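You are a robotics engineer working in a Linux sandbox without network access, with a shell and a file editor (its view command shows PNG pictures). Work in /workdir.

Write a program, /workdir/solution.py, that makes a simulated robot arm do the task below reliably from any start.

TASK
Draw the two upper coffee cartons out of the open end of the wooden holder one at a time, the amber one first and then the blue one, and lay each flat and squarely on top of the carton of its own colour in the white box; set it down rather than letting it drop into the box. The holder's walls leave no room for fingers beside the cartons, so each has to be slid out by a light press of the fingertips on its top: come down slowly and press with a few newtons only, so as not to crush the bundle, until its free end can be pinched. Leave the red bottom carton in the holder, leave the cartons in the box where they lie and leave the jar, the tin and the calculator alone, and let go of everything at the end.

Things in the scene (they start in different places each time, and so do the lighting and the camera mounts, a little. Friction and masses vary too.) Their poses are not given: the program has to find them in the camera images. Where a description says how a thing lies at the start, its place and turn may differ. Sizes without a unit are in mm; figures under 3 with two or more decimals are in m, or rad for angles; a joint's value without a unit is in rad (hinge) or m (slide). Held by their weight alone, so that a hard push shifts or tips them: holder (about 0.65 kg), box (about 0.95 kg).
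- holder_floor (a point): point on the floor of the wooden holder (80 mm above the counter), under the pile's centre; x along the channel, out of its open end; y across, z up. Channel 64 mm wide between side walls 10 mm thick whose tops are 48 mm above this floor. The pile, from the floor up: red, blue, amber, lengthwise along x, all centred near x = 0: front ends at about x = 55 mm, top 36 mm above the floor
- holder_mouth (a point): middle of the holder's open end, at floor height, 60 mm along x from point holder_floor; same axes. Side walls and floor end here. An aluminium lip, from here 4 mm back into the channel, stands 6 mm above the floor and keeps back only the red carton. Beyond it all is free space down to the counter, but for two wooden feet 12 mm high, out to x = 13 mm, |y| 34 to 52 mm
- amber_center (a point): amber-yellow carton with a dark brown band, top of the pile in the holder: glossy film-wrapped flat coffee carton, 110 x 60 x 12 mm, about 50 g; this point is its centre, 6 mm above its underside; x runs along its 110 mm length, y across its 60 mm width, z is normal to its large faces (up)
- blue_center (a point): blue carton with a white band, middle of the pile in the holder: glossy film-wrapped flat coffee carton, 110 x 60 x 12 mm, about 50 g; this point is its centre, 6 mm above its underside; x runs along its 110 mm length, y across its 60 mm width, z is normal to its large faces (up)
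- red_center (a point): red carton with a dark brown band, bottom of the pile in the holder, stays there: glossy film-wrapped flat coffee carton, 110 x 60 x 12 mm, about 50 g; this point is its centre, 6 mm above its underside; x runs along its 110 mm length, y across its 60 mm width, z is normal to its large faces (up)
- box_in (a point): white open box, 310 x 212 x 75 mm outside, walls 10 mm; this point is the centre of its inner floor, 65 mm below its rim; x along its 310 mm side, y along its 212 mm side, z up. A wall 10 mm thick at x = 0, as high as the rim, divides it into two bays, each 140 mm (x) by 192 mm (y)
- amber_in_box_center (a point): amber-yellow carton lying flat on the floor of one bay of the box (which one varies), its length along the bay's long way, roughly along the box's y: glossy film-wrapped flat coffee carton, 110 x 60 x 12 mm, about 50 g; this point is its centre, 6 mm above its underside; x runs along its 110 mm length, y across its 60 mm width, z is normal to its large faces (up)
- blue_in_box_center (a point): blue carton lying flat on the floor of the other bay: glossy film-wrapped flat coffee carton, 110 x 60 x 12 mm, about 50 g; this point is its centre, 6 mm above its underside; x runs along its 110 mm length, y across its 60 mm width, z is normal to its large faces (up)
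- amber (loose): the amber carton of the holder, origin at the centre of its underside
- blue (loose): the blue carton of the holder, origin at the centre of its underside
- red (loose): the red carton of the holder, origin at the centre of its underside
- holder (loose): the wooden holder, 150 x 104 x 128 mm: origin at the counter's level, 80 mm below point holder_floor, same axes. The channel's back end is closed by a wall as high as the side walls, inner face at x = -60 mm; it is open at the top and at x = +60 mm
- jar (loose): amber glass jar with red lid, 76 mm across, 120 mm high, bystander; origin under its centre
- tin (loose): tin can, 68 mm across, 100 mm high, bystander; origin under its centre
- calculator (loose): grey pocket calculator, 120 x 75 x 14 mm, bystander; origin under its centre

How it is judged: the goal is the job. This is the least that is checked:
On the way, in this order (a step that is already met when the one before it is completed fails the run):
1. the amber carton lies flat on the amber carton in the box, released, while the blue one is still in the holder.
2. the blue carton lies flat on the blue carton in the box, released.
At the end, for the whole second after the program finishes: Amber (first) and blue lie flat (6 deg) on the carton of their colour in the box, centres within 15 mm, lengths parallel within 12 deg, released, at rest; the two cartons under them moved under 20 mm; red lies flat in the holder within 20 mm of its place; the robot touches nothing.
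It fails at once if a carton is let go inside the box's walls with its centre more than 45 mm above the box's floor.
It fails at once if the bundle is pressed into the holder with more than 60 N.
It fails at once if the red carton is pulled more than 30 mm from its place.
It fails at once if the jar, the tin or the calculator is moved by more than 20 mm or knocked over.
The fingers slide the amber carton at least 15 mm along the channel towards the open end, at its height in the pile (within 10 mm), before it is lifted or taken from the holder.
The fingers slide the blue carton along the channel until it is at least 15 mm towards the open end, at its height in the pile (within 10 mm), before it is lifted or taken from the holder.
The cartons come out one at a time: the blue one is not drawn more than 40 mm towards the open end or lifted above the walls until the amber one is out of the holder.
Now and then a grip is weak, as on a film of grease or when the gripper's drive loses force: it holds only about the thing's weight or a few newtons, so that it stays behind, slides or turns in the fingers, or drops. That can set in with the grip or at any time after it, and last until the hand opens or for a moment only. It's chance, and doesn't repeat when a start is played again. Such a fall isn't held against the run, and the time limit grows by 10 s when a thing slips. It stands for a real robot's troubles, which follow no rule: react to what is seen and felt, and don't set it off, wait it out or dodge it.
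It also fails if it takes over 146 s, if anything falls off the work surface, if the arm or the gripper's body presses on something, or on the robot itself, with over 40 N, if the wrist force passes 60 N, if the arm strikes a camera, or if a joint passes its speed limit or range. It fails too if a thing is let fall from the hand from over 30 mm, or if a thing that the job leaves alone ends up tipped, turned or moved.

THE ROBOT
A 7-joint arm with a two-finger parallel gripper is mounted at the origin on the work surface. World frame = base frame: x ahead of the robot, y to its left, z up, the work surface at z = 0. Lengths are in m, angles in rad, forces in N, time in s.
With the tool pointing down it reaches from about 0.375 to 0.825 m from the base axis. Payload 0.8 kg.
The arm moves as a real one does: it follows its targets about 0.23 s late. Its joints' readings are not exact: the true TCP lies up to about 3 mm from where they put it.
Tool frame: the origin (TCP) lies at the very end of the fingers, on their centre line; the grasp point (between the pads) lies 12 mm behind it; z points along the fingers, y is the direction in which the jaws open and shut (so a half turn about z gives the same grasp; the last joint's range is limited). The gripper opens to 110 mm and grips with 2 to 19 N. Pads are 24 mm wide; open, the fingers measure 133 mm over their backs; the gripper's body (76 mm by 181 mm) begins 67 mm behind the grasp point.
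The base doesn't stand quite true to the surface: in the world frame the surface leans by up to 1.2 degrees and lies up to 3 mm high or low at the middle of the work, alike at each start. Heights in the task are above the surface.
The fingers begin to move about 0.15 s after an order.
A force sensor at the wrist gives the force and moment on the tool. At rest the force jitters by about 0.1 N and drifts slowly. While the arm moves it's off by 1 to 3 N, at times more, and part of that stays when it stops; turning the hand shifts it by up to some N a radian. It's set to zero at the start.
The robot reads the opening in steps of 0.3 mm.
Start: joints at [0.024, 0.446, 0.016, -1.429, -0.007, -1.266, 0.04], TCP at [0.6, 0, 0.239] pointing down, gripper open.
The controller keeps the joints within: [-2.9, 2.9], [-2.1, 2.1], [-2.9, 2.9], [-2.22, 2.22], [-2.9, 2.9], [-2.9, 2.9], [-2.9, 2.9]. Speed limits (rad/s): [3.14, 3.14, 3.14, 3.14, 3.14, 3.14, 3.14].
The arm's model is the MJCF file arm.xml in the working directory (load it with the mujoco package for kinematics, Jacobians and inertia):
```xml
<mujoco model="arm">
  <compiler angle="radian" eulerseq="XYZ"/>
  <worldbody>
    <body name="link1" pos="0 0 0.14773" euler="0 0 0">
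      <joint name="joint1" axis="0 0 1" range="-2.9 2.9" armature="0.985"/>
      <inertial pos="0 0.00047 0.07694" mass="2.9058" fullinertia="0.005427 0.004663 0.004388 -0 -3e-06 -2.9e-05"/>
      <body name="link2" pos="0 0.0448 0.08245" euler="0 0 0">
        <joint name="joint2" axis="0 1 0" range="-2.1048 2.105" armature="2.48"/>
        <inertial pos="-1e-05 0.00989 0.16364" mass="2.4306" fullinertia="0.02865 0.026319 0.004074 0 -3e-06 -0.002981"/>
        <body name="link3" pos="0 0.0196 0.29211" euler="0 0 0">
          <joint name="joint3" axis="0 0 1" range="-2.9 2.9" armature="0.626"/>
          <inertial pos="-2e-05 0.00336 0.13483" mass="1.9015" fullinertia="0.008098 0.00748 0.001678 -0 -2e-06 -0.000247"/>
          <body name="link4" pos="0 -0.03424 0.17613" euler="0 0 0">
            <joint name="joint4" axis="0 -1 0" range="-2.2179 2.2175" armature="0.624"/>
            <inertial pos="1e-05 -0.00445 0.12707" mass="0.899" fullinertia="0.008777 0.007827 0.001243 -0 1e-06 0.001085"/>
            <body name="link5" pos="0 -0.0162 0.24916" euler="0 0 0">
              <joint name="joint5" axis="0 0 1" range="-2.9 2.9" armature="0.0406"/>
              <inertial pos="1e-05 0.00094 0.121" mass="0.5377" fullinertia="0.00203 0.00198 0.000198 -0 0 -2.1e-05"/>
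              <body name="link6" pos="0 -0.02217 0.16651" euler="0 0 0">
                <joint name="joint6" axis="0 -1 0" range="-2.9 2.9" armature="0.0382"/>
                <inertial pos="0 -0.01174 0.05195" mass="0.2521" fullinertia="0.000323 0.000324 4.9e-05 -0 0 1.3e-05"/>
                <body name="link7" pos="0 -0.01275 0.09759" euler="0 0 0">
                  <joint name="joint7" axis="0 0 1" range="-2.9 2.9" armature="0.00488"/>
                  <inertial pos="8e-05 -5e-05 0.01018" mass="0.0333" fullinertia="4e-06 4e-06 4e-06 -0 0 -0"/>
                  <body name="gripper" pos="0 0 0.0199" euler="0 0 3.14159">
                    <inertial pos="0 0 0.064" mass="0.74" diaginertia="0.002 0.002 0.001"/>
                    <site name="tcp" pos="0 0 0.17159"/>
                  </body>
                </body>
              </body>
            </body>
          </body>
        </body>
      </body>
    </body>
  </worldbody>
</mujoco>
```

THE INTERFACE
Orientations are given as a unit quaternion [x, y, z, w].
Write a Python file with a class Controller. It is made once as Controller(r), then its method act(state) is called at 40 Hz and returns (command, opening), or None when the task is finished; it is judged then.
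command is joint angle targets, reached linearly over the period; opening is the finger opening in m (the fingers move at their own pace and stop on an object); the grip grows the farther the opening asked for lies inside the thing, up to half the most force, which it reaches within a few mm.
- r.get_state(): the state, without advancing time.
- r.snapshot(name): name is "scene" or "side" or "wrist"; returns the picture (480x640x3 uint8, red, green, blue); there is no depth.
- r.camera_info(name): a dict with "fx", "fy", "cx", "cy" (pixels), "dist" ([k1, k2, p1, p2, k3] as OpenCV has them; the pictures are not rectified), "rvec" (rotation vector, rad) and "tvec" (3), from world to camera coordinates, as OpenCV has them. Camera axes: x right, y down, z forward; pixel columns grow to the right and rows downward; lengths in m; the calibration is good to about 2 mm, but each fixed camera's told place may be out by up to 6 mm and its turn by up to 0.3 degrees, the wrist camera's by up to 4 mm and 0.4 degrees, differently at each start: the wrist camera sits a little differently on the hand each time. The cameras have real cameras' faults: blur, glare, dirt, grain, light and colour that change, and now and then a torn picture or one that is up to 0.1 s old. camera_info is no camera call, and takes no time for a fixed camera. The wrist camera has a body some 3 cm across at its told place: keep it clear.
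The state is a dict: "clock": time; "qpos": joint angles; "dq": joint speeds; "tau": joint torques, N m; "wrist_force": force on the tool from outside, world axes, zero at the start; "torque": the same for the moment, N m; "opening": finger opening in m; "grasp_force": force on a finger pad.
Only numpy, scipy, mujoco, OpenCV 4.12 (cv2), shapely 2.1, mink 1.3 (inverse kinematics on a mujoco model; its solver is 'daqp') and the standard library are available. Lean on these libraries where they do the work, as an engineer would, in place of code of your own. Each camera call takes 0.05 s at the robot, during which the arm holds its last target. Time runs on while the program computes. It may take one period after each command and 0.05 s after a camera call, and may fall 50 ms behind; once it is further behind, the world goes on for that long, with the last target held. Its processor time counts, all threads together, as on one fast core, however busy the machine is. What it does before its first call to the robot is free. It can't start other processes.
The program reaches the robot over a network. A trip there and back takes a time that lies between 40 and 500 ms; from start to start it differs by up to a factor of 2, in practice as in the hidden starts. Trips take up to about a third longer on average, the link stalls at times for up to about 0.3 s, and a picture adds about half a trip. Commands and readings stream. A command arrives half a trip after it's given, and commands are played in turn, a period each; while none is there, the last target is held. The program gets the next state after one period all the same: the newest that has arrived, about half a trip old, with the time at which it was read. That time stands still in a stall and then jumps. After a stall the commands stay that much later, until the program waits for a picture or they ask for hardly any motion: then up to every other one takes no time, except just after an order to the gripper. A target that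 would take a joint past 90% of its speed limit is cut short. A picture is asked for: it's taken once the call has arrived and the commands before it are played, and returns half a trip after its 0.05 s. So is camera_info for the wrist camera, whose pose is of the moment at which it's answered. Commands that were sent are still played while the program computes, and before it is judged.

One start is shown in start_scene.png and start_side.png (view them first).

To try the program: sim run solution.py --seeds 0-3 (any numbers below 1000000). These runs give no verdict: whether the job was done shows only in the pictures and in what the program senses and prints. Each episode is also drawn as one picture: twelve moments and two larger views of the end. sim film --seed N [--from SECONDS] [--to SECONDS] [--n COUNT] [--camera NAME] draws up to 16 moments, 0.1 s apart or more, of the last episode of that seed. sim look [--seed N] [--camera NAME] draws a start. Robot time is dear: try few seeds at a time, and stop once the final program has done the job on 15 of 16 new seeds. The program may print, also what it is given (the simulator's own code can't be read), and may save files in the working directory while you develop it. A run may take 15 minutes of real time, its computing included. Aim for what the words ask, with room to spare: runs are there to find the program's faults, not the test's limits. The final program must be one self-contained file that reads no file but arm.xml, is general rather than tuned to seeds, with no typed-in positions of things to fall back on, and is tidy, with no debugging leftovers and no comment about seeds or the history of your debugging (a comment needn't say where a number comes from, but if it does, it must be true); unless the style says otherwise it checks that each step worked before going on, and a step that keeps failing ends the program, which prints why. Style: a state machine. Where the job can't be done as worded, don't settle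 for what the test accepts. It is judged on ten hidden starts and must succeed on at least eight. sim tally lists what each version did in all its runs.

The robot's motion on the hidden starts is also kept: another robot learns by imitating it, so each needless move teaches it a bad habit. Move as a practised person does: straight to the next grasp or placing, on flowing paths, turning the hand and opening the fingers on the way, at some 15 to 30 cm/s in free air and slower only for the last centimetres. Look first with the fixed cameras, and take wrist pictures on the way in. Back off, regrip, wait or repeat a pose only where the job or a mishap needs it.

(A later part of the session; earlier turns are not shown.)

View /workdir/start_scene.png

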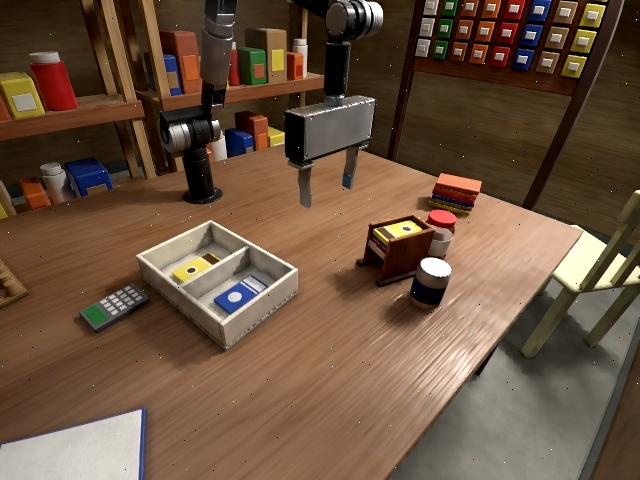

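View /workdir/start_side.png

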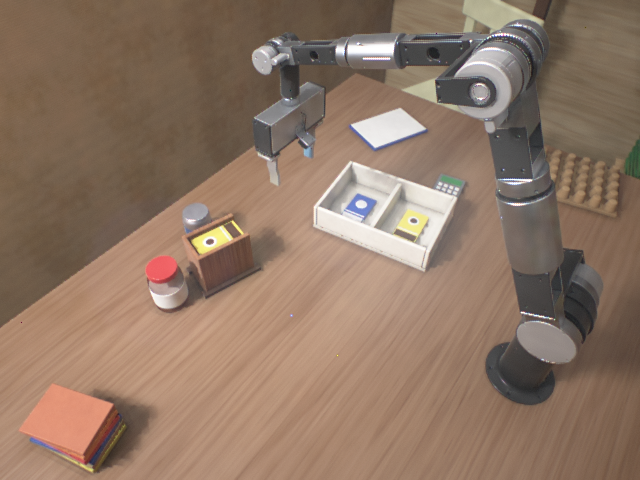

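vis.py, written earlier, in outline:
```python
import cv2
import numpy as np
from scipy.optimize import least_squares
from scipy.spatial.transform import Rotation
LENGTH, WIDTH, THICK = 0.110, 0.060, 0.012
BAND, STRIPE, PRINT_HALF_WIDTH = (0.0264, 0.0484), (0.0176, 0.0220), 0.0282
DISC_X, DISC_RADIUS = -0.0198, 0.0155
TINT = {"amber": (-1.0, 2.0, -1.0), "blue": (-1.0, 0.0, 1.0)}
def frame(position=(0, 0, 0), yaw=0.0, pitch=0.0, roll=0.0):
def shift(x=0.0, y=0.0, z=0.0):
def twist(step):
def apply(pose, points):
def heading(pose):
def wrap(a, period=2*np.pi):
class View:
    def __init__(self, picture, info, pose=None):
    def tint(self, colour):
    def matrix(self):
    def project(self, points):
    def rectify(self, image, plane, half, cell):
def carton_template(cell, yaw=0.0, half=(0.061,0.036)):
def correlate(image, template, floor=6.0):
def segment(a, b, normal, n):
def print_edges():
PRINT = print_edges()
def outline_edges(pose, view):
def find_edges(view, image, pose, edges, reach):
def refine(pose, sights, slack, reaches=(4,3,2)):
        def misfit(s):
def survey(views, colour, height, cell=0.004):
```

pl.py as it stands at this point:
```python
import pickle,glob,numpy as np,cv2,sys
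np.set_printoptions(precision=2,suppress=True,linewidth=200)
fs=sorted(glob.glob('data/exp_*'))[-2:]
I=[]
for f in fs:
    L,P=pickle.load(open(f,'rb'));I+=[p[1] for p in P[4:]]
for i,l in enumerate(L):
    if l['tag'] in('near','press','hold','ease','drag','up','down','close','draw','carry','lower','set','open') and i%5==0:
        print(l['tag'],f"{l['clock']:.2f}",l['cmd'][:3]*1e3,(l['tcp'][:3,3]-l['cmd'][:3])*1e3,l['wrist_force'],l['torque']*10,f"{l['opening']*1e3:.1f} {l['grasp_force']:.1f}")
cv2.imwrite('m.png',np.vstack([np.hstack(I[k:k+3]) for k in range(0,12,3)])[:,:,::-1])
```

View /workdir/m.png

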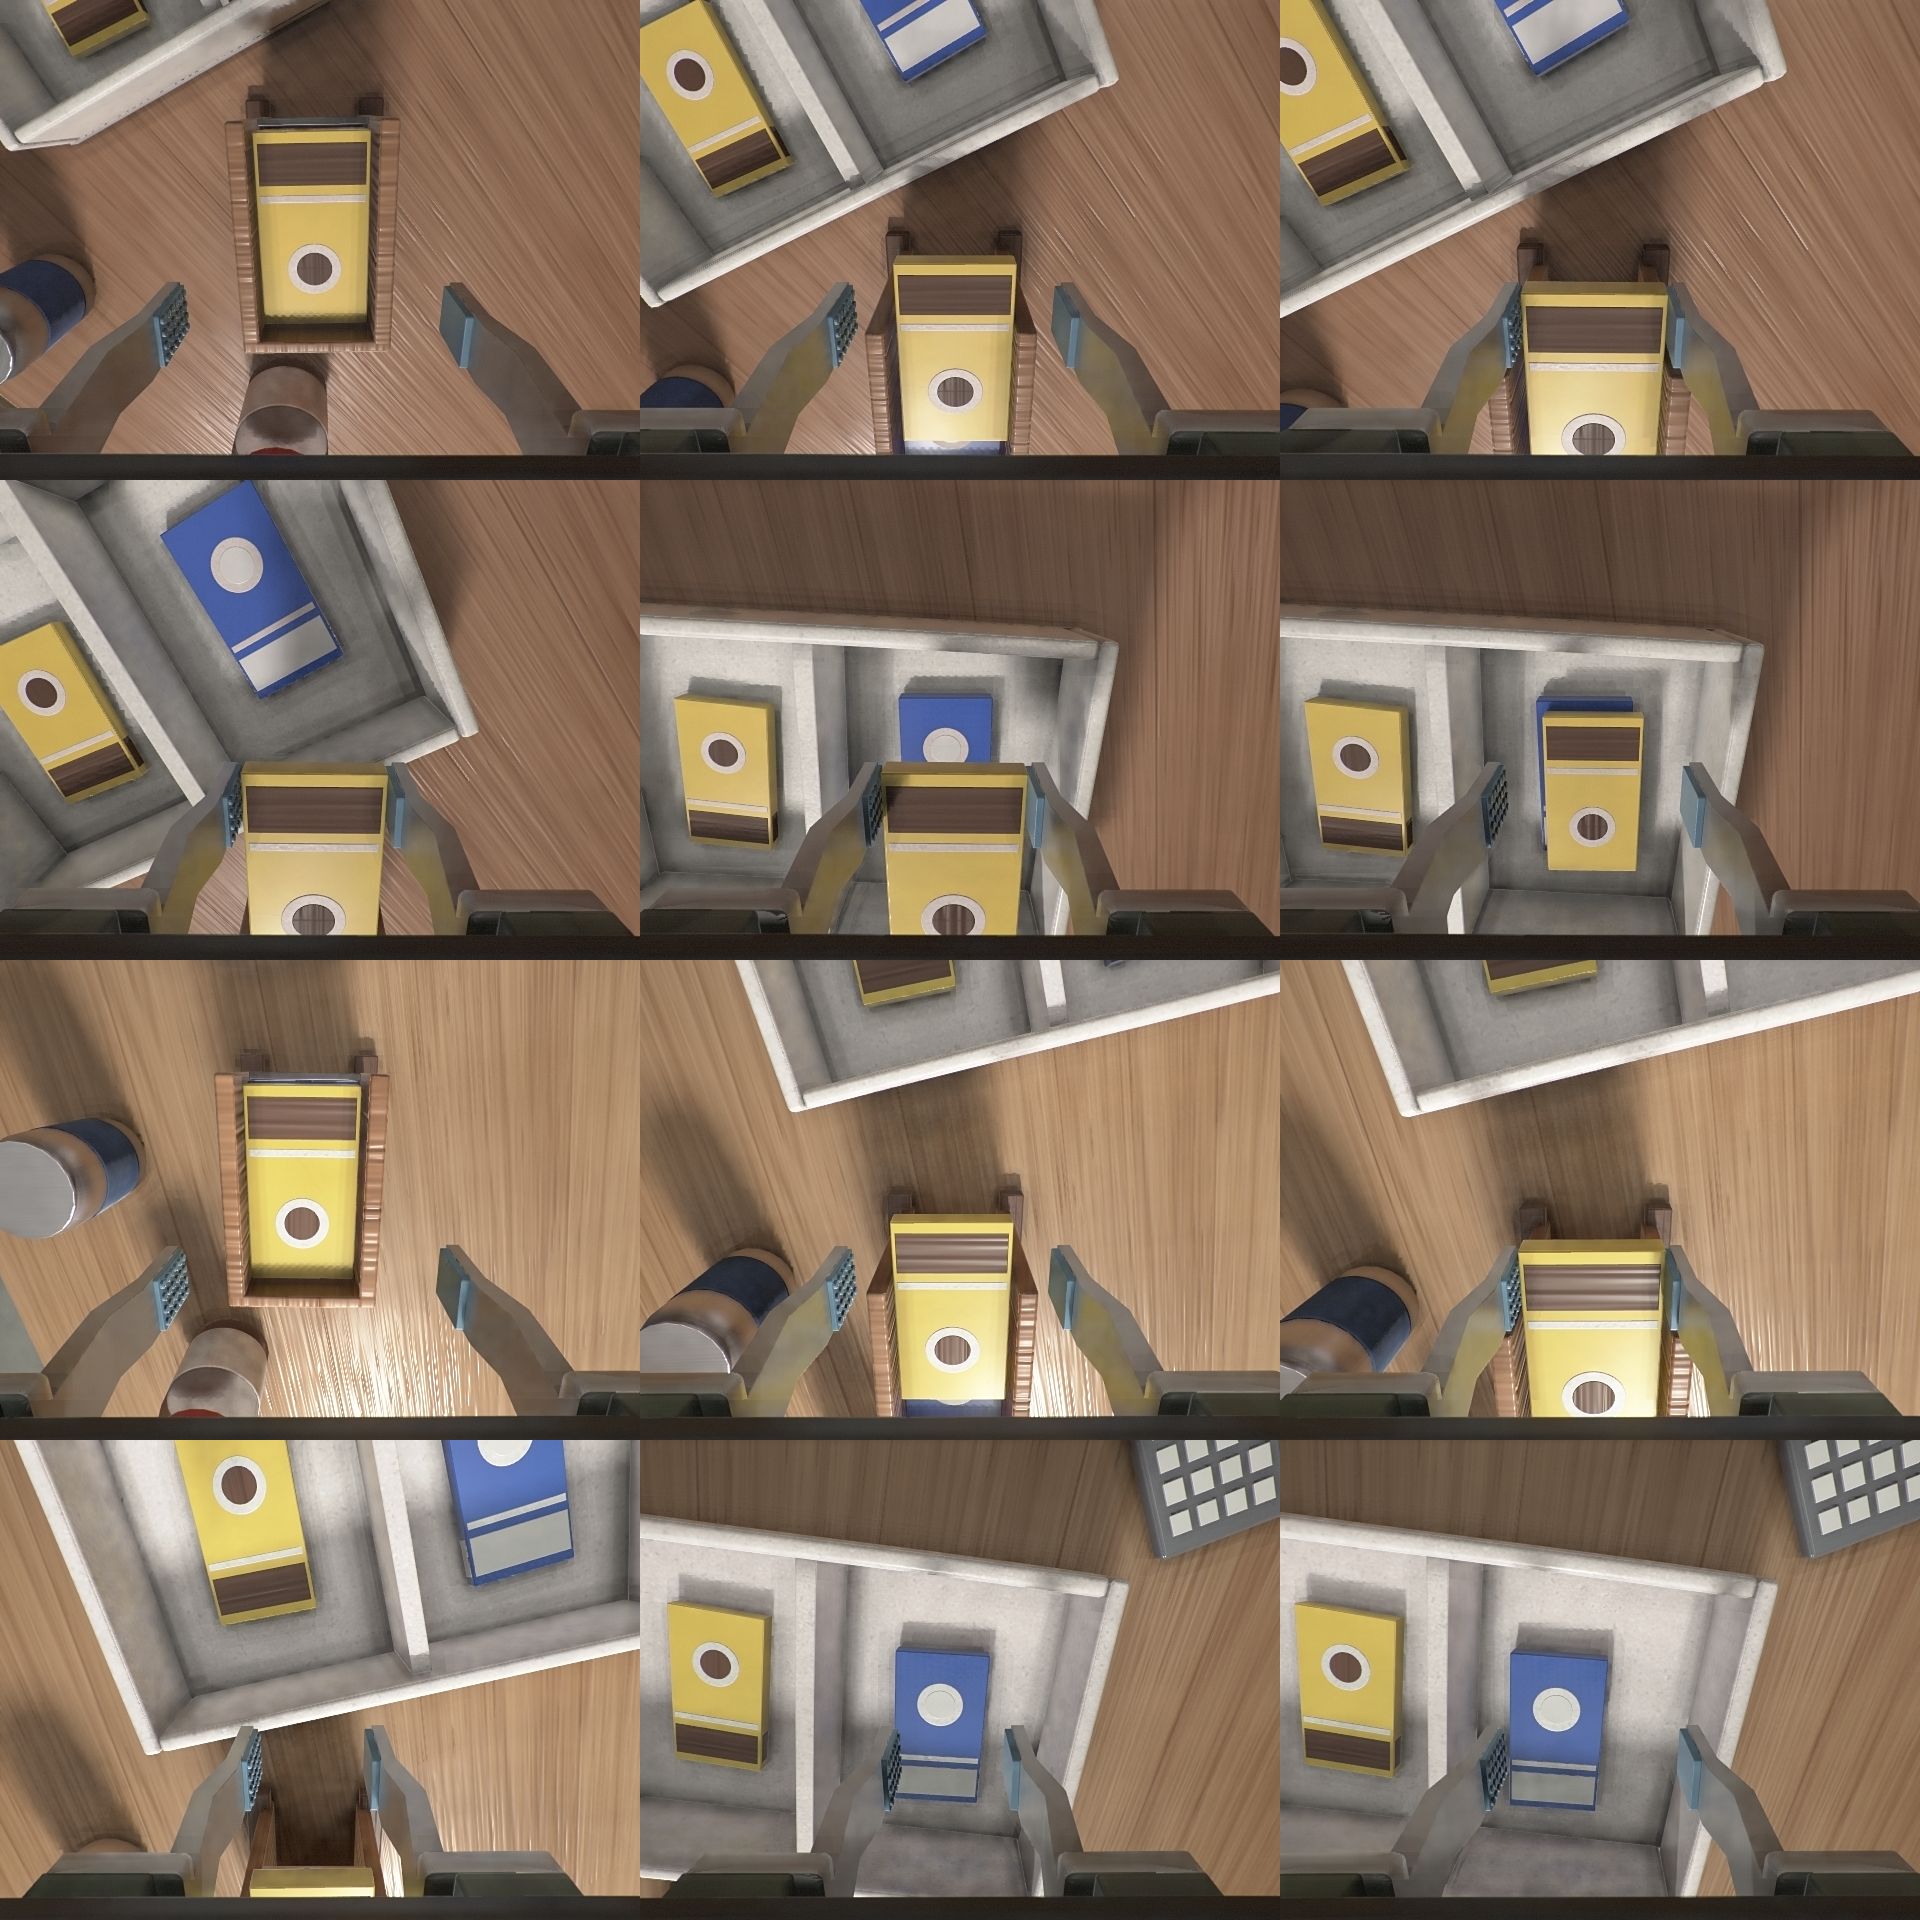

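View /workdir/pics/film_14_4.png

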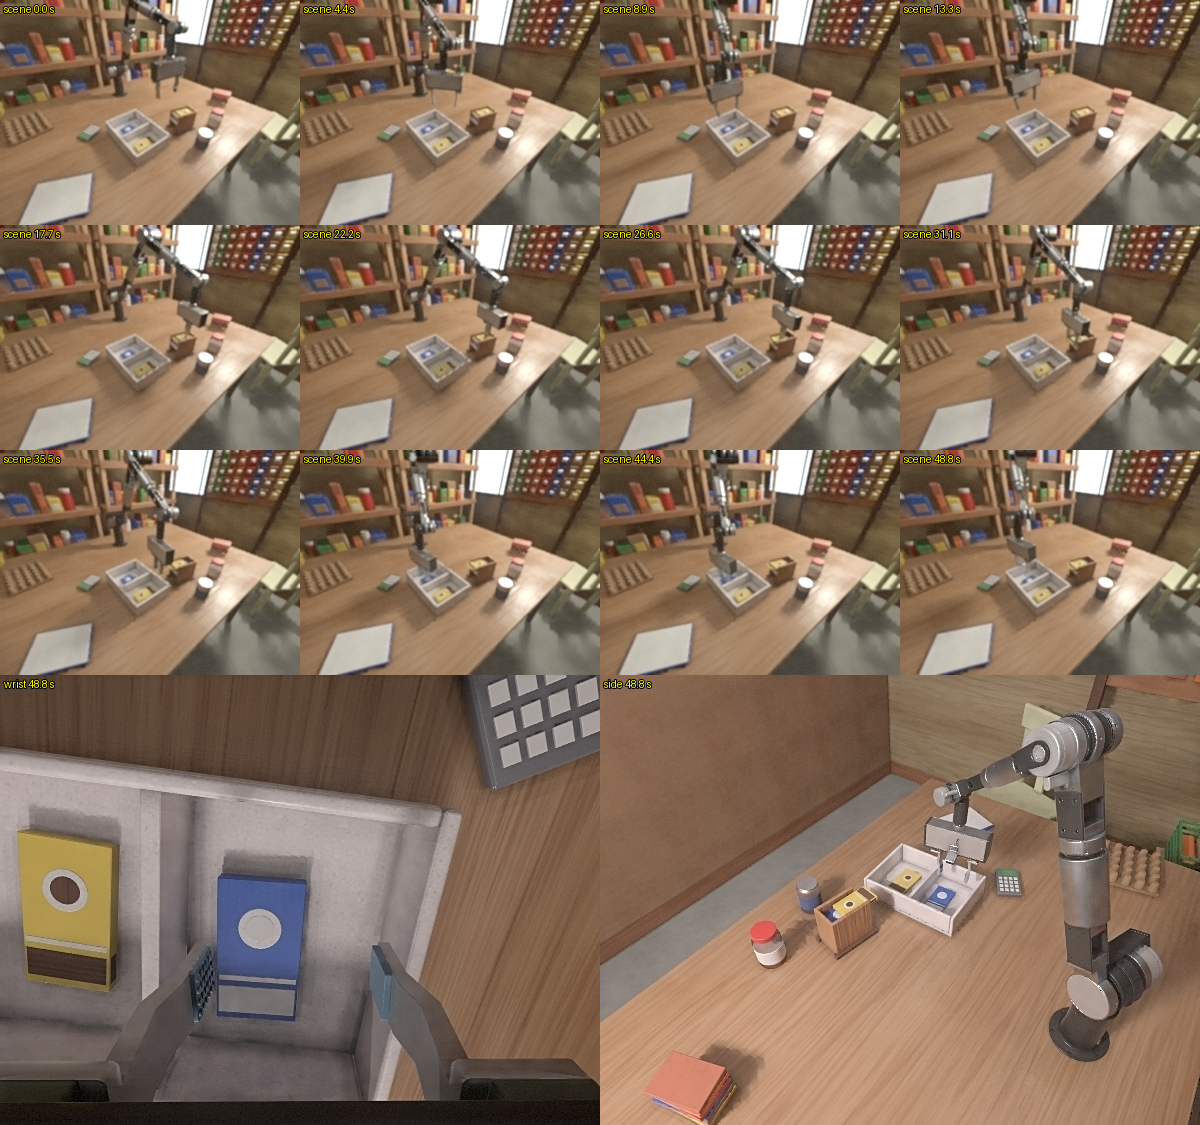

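```bash
cd /workdir; cat > t3.py <<'E'
from vis import *
import pickle,glob
np.set_printoptions(precision=2,suppress=True,linewidth=160)
for f,B,A in zip(sorted(glob.glob('data/exp_*')),(frame((.452,-.046,.024),1.39),frame((.487,-.168,.024),1.68)),(frame((.5747,.1648,.115),-2.25),frame((.646,.097,.115),-1.757))):
    L,P=pickle.load(open(f,'rb'));S=[]
    for tag,im,T,st,info,M in P[1:4]:
        v=View(im,info,T@M);_,Q=match(v,'blue',[B],.01);E=np.vstack([PRINT,outline_edges(Q,v)])
        Q,g,F=refine(Q,[(v,v.tint('blue'),E)],np.array([.005,.005,.01,.1,.1,.1]));S.append((v,T,M,E,F[0]));print(Q[:3,3]*1e3,Q[:3,2]*100,g[0].mean())
        o=F[0][3];print('  off',[round(float(np.median(o[a:b])),2) for a,b in((0,12),(12,24),(24,36),(36,48),(48,80),(80,88),(88,100),(100,108),(108,120))])
    def res(x):
        out=[x[6:9]/.003*.5,x[9:]/.004*.5]
        for v,T,M,E,(a,n,g,_) in S:
            v.pose=T@twist(x[6:])@M;out.append(np.sum((v.project(apply(B@twist(x[:6]),E[:,:3]))-a)*n,1)[g])
        return np.concatenate(out)
    x=least_squares(res,np.zeros(12),loss='soft_l1',f_scale=.3,x_scale=.001).x;Q=B@twist(x[:6]);print('joint',Q[:3,3]*1e3,Q[:3,2]*100,x[6:]*1e3)
    f0=[l for l in L if l['tag']=='press'][0]['wrist_force'][2]
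    print([(round(l['tcp'][2,3]*1e3,2),round(l['wrist_force'][2]-f0,1),round(l['grasp_force'],1)) for l in L if l['tag'] in('press','hold') and 0.0<l['grasp_force']<1.5][:12])
    for tg in('drag','set','draw'):print(tg,np.array([l['wrist_force'][2] for l in L if l['tag']==tg][::5]))
    print(np.array([l['tcp'][2,3]*1e3 for l in L if l['tag']=='draw'][::4]))
    print(np.array([l['grasp_force'] for l in L if l['tag'] in('close','draw','carry','lower','set')][::6]))
E
python t3.py | sed 's/np.float64//g'
```

```text
[449.97 -46.86  19.81] [-1.22 -4.15 99.91] 0.8833333333333333
  off [-0.4, 0.19, -0.14, -0.12, -0.34, 0.04, -0.19, 1.72, -0.01]
[453.11 -46.85  23.38] [-5.81 -0.11 99.83] 0.8583333333333333
  off [-0.37, 0.67, -0.35, -0.19, -0.19, -0.09, 0.46, 1.12, 0.38]
[453.4  -44.1   21.58] [ 6.28  3.06 99.76] 0.85
  off [-0.27, 1.0, -0.06, -0.4, -0.41, 0.66, 0.08, 0.26, 0.26]
joint [451.45 -45.54  21.61] [-1.34  1.18 99.98] [-3.81 -1.53 -0.02 -1.07 20.1   0.14]
[((115.74), (0.5), 0.2), ((115.74), (1.2), 0.5), ((115.72), (1.4), 0.6), ((115.72), (1.4), 0.6), ((115.73), (1.6), 0.6), ((115.72), (1.5), 0.6), ((115.73), (1.5), 0.6), ((115.73), (1.4), 0.6), ((115.7), (2.6), 1.2)]
drag [ 8.31  8.01  7.93  7.76  7.75  7.75 10.29  8.79  8.95  8.81  8.86  8.78  9.31  9.65 10.12  9.77  9.8   9.71]
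set [-0.81 -0.51 -0.54 -0.59 -0.56 -0.57 -0.6  -0.57 -0.55 -0.7  -0.63 -0.64 -0.53 -0.82 -0.49 -0.63 -0.43 -0.57 -0.31 -0.23 -0.43 -0.43 -0.2   5.59 10.01 12.4
 16.38 17.28 17.48]
draw [ 0.24  0.16  0.28  0.24  0.27  2.5   3.    1.7   0.37 -0.96 -0.94 -1.16 -0.38 -0.53]
[107.08 107.09 107.08 107.09 107.09 107.08 106.96 106.44 106.15 106.34 106.69 107.18 107.83 108.55 109.21 109.62 109.81]
[0.   0.   0.   0.   0.   9.49 9.49 9.49 9.49 9.5  9.5  9.5  9.5  9.5  9.5  9.5  9.5  9.5  9.49 9.49 9.49 9.49 9.49 9.49 9.49 9.49 9.49 9.49 9.49 9.49 9.49
 9.49 9.49 9.49 9.49 9.49 9.49 9.49 9.49 9.49 9.49 9.49 9.49 9.49 9.49 9.49 9.49 9.49 9.49 9.49 9.49 9.49 9.49 9.49 9.49 9.49 9.49 9.49 9.49 9.49 9.49 9.49
 9.49 9.49 9.49 9.49 9.49 9.49 9.49 9.49 9.5  9.5  9.5 ]
[ 486.57 -167.11   19.58] [ 2.81 -4.8  99.85] 0.9333333333333333
  off [-0.21, 0.29, -0.23, -0.05, -0.31, 0.05, -0.24, 2.07, -0.09]
[ 486.4  -168.06   22.58] [-2.43 -3.35 99.91] 0.7916666666666666
  off [-0.35, 0.58, -0.26, -0.18, -0.32, 0.05, 2.47, 1.34, 0.07]
[ 487.79 -168.73   20.31] [ 0.6   5.41 99.85] 0.8
  off [-0.22, 1.28, 0.01, -0.24, -0.52, 0.66, -0.08, 0.93, -0.1]
joint [ 487.01 -167.83   20.9 ] [  0.39   0.05 100.  ] [-2.17  0.52  0.2   7.94 24.96  0.33]
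[((115.94), (0.0), 0.0), ((115.92), (0.7), 0.4), ((115.9), (1.0), 0.5), ((115.88), (0.9), 0.5), ((115.91), (1.0), 0.5), ((115.91), (1.1), 0.5), ((115.9), (1.1), 0.5), ((115.9), (1.1), 0.5), ((115.9), (1.2), 0.6), ((115.88), (2.6), 1.3)]
drag [ 9.    8.66  8.7   8.49  8.29  8.3   8.24  8.13  9.52 11.19 10.98 11.   11.38 11.86 11.93 12.06 11.87 12.06]
set [ 0.15  0.03  0.17  0.26  0.17  0.12  0.19  0.13  0.17 -0.1   0.07 -0.09 -0.02  0.14 -0.06  0.13  0.16  0.33  0.44  0.38  0.29  0.49  0.29  0.32  0.12  0.
  3.06  5.92  9.1  12.   14.54 16.65 17.36]
draw [-0.28 -0.13  0.02  0.02 -0.02  0.02  0.2  -0.35  0.05  0.33  0.12 -0.14 -0.43 -0.4 ]
[106.02 105.74 105.76 105.76 105.74 105.74 105.74 105.74 105.56 104.79 103.71 103.66 104.94 106.23 107.46 108.11 108.5 ]
[0.   0.   0.   0.   0.   0.   9.48 9.48 1.73 1.7  1.7  1.7  1.7  1.7  1.7  1.7  1.7  1.7  1.63 0.   0.   0.   0.   0.   0.   0.   0.   0.   0.   0.   0.
 0.   0.   0.   0.   0.   0.   0.   0.   0.   0.   0.   0.   0.   0.   0.   0.   0.   0.   0.   0.   0.   0.   0.   0.   0.   0.   0.   0.   0.   0.   0.
 0.   0.   0.   0.   0.   0.   0.   0.   1.62 3.5  5.12 6.7  8.31 8.78]
```

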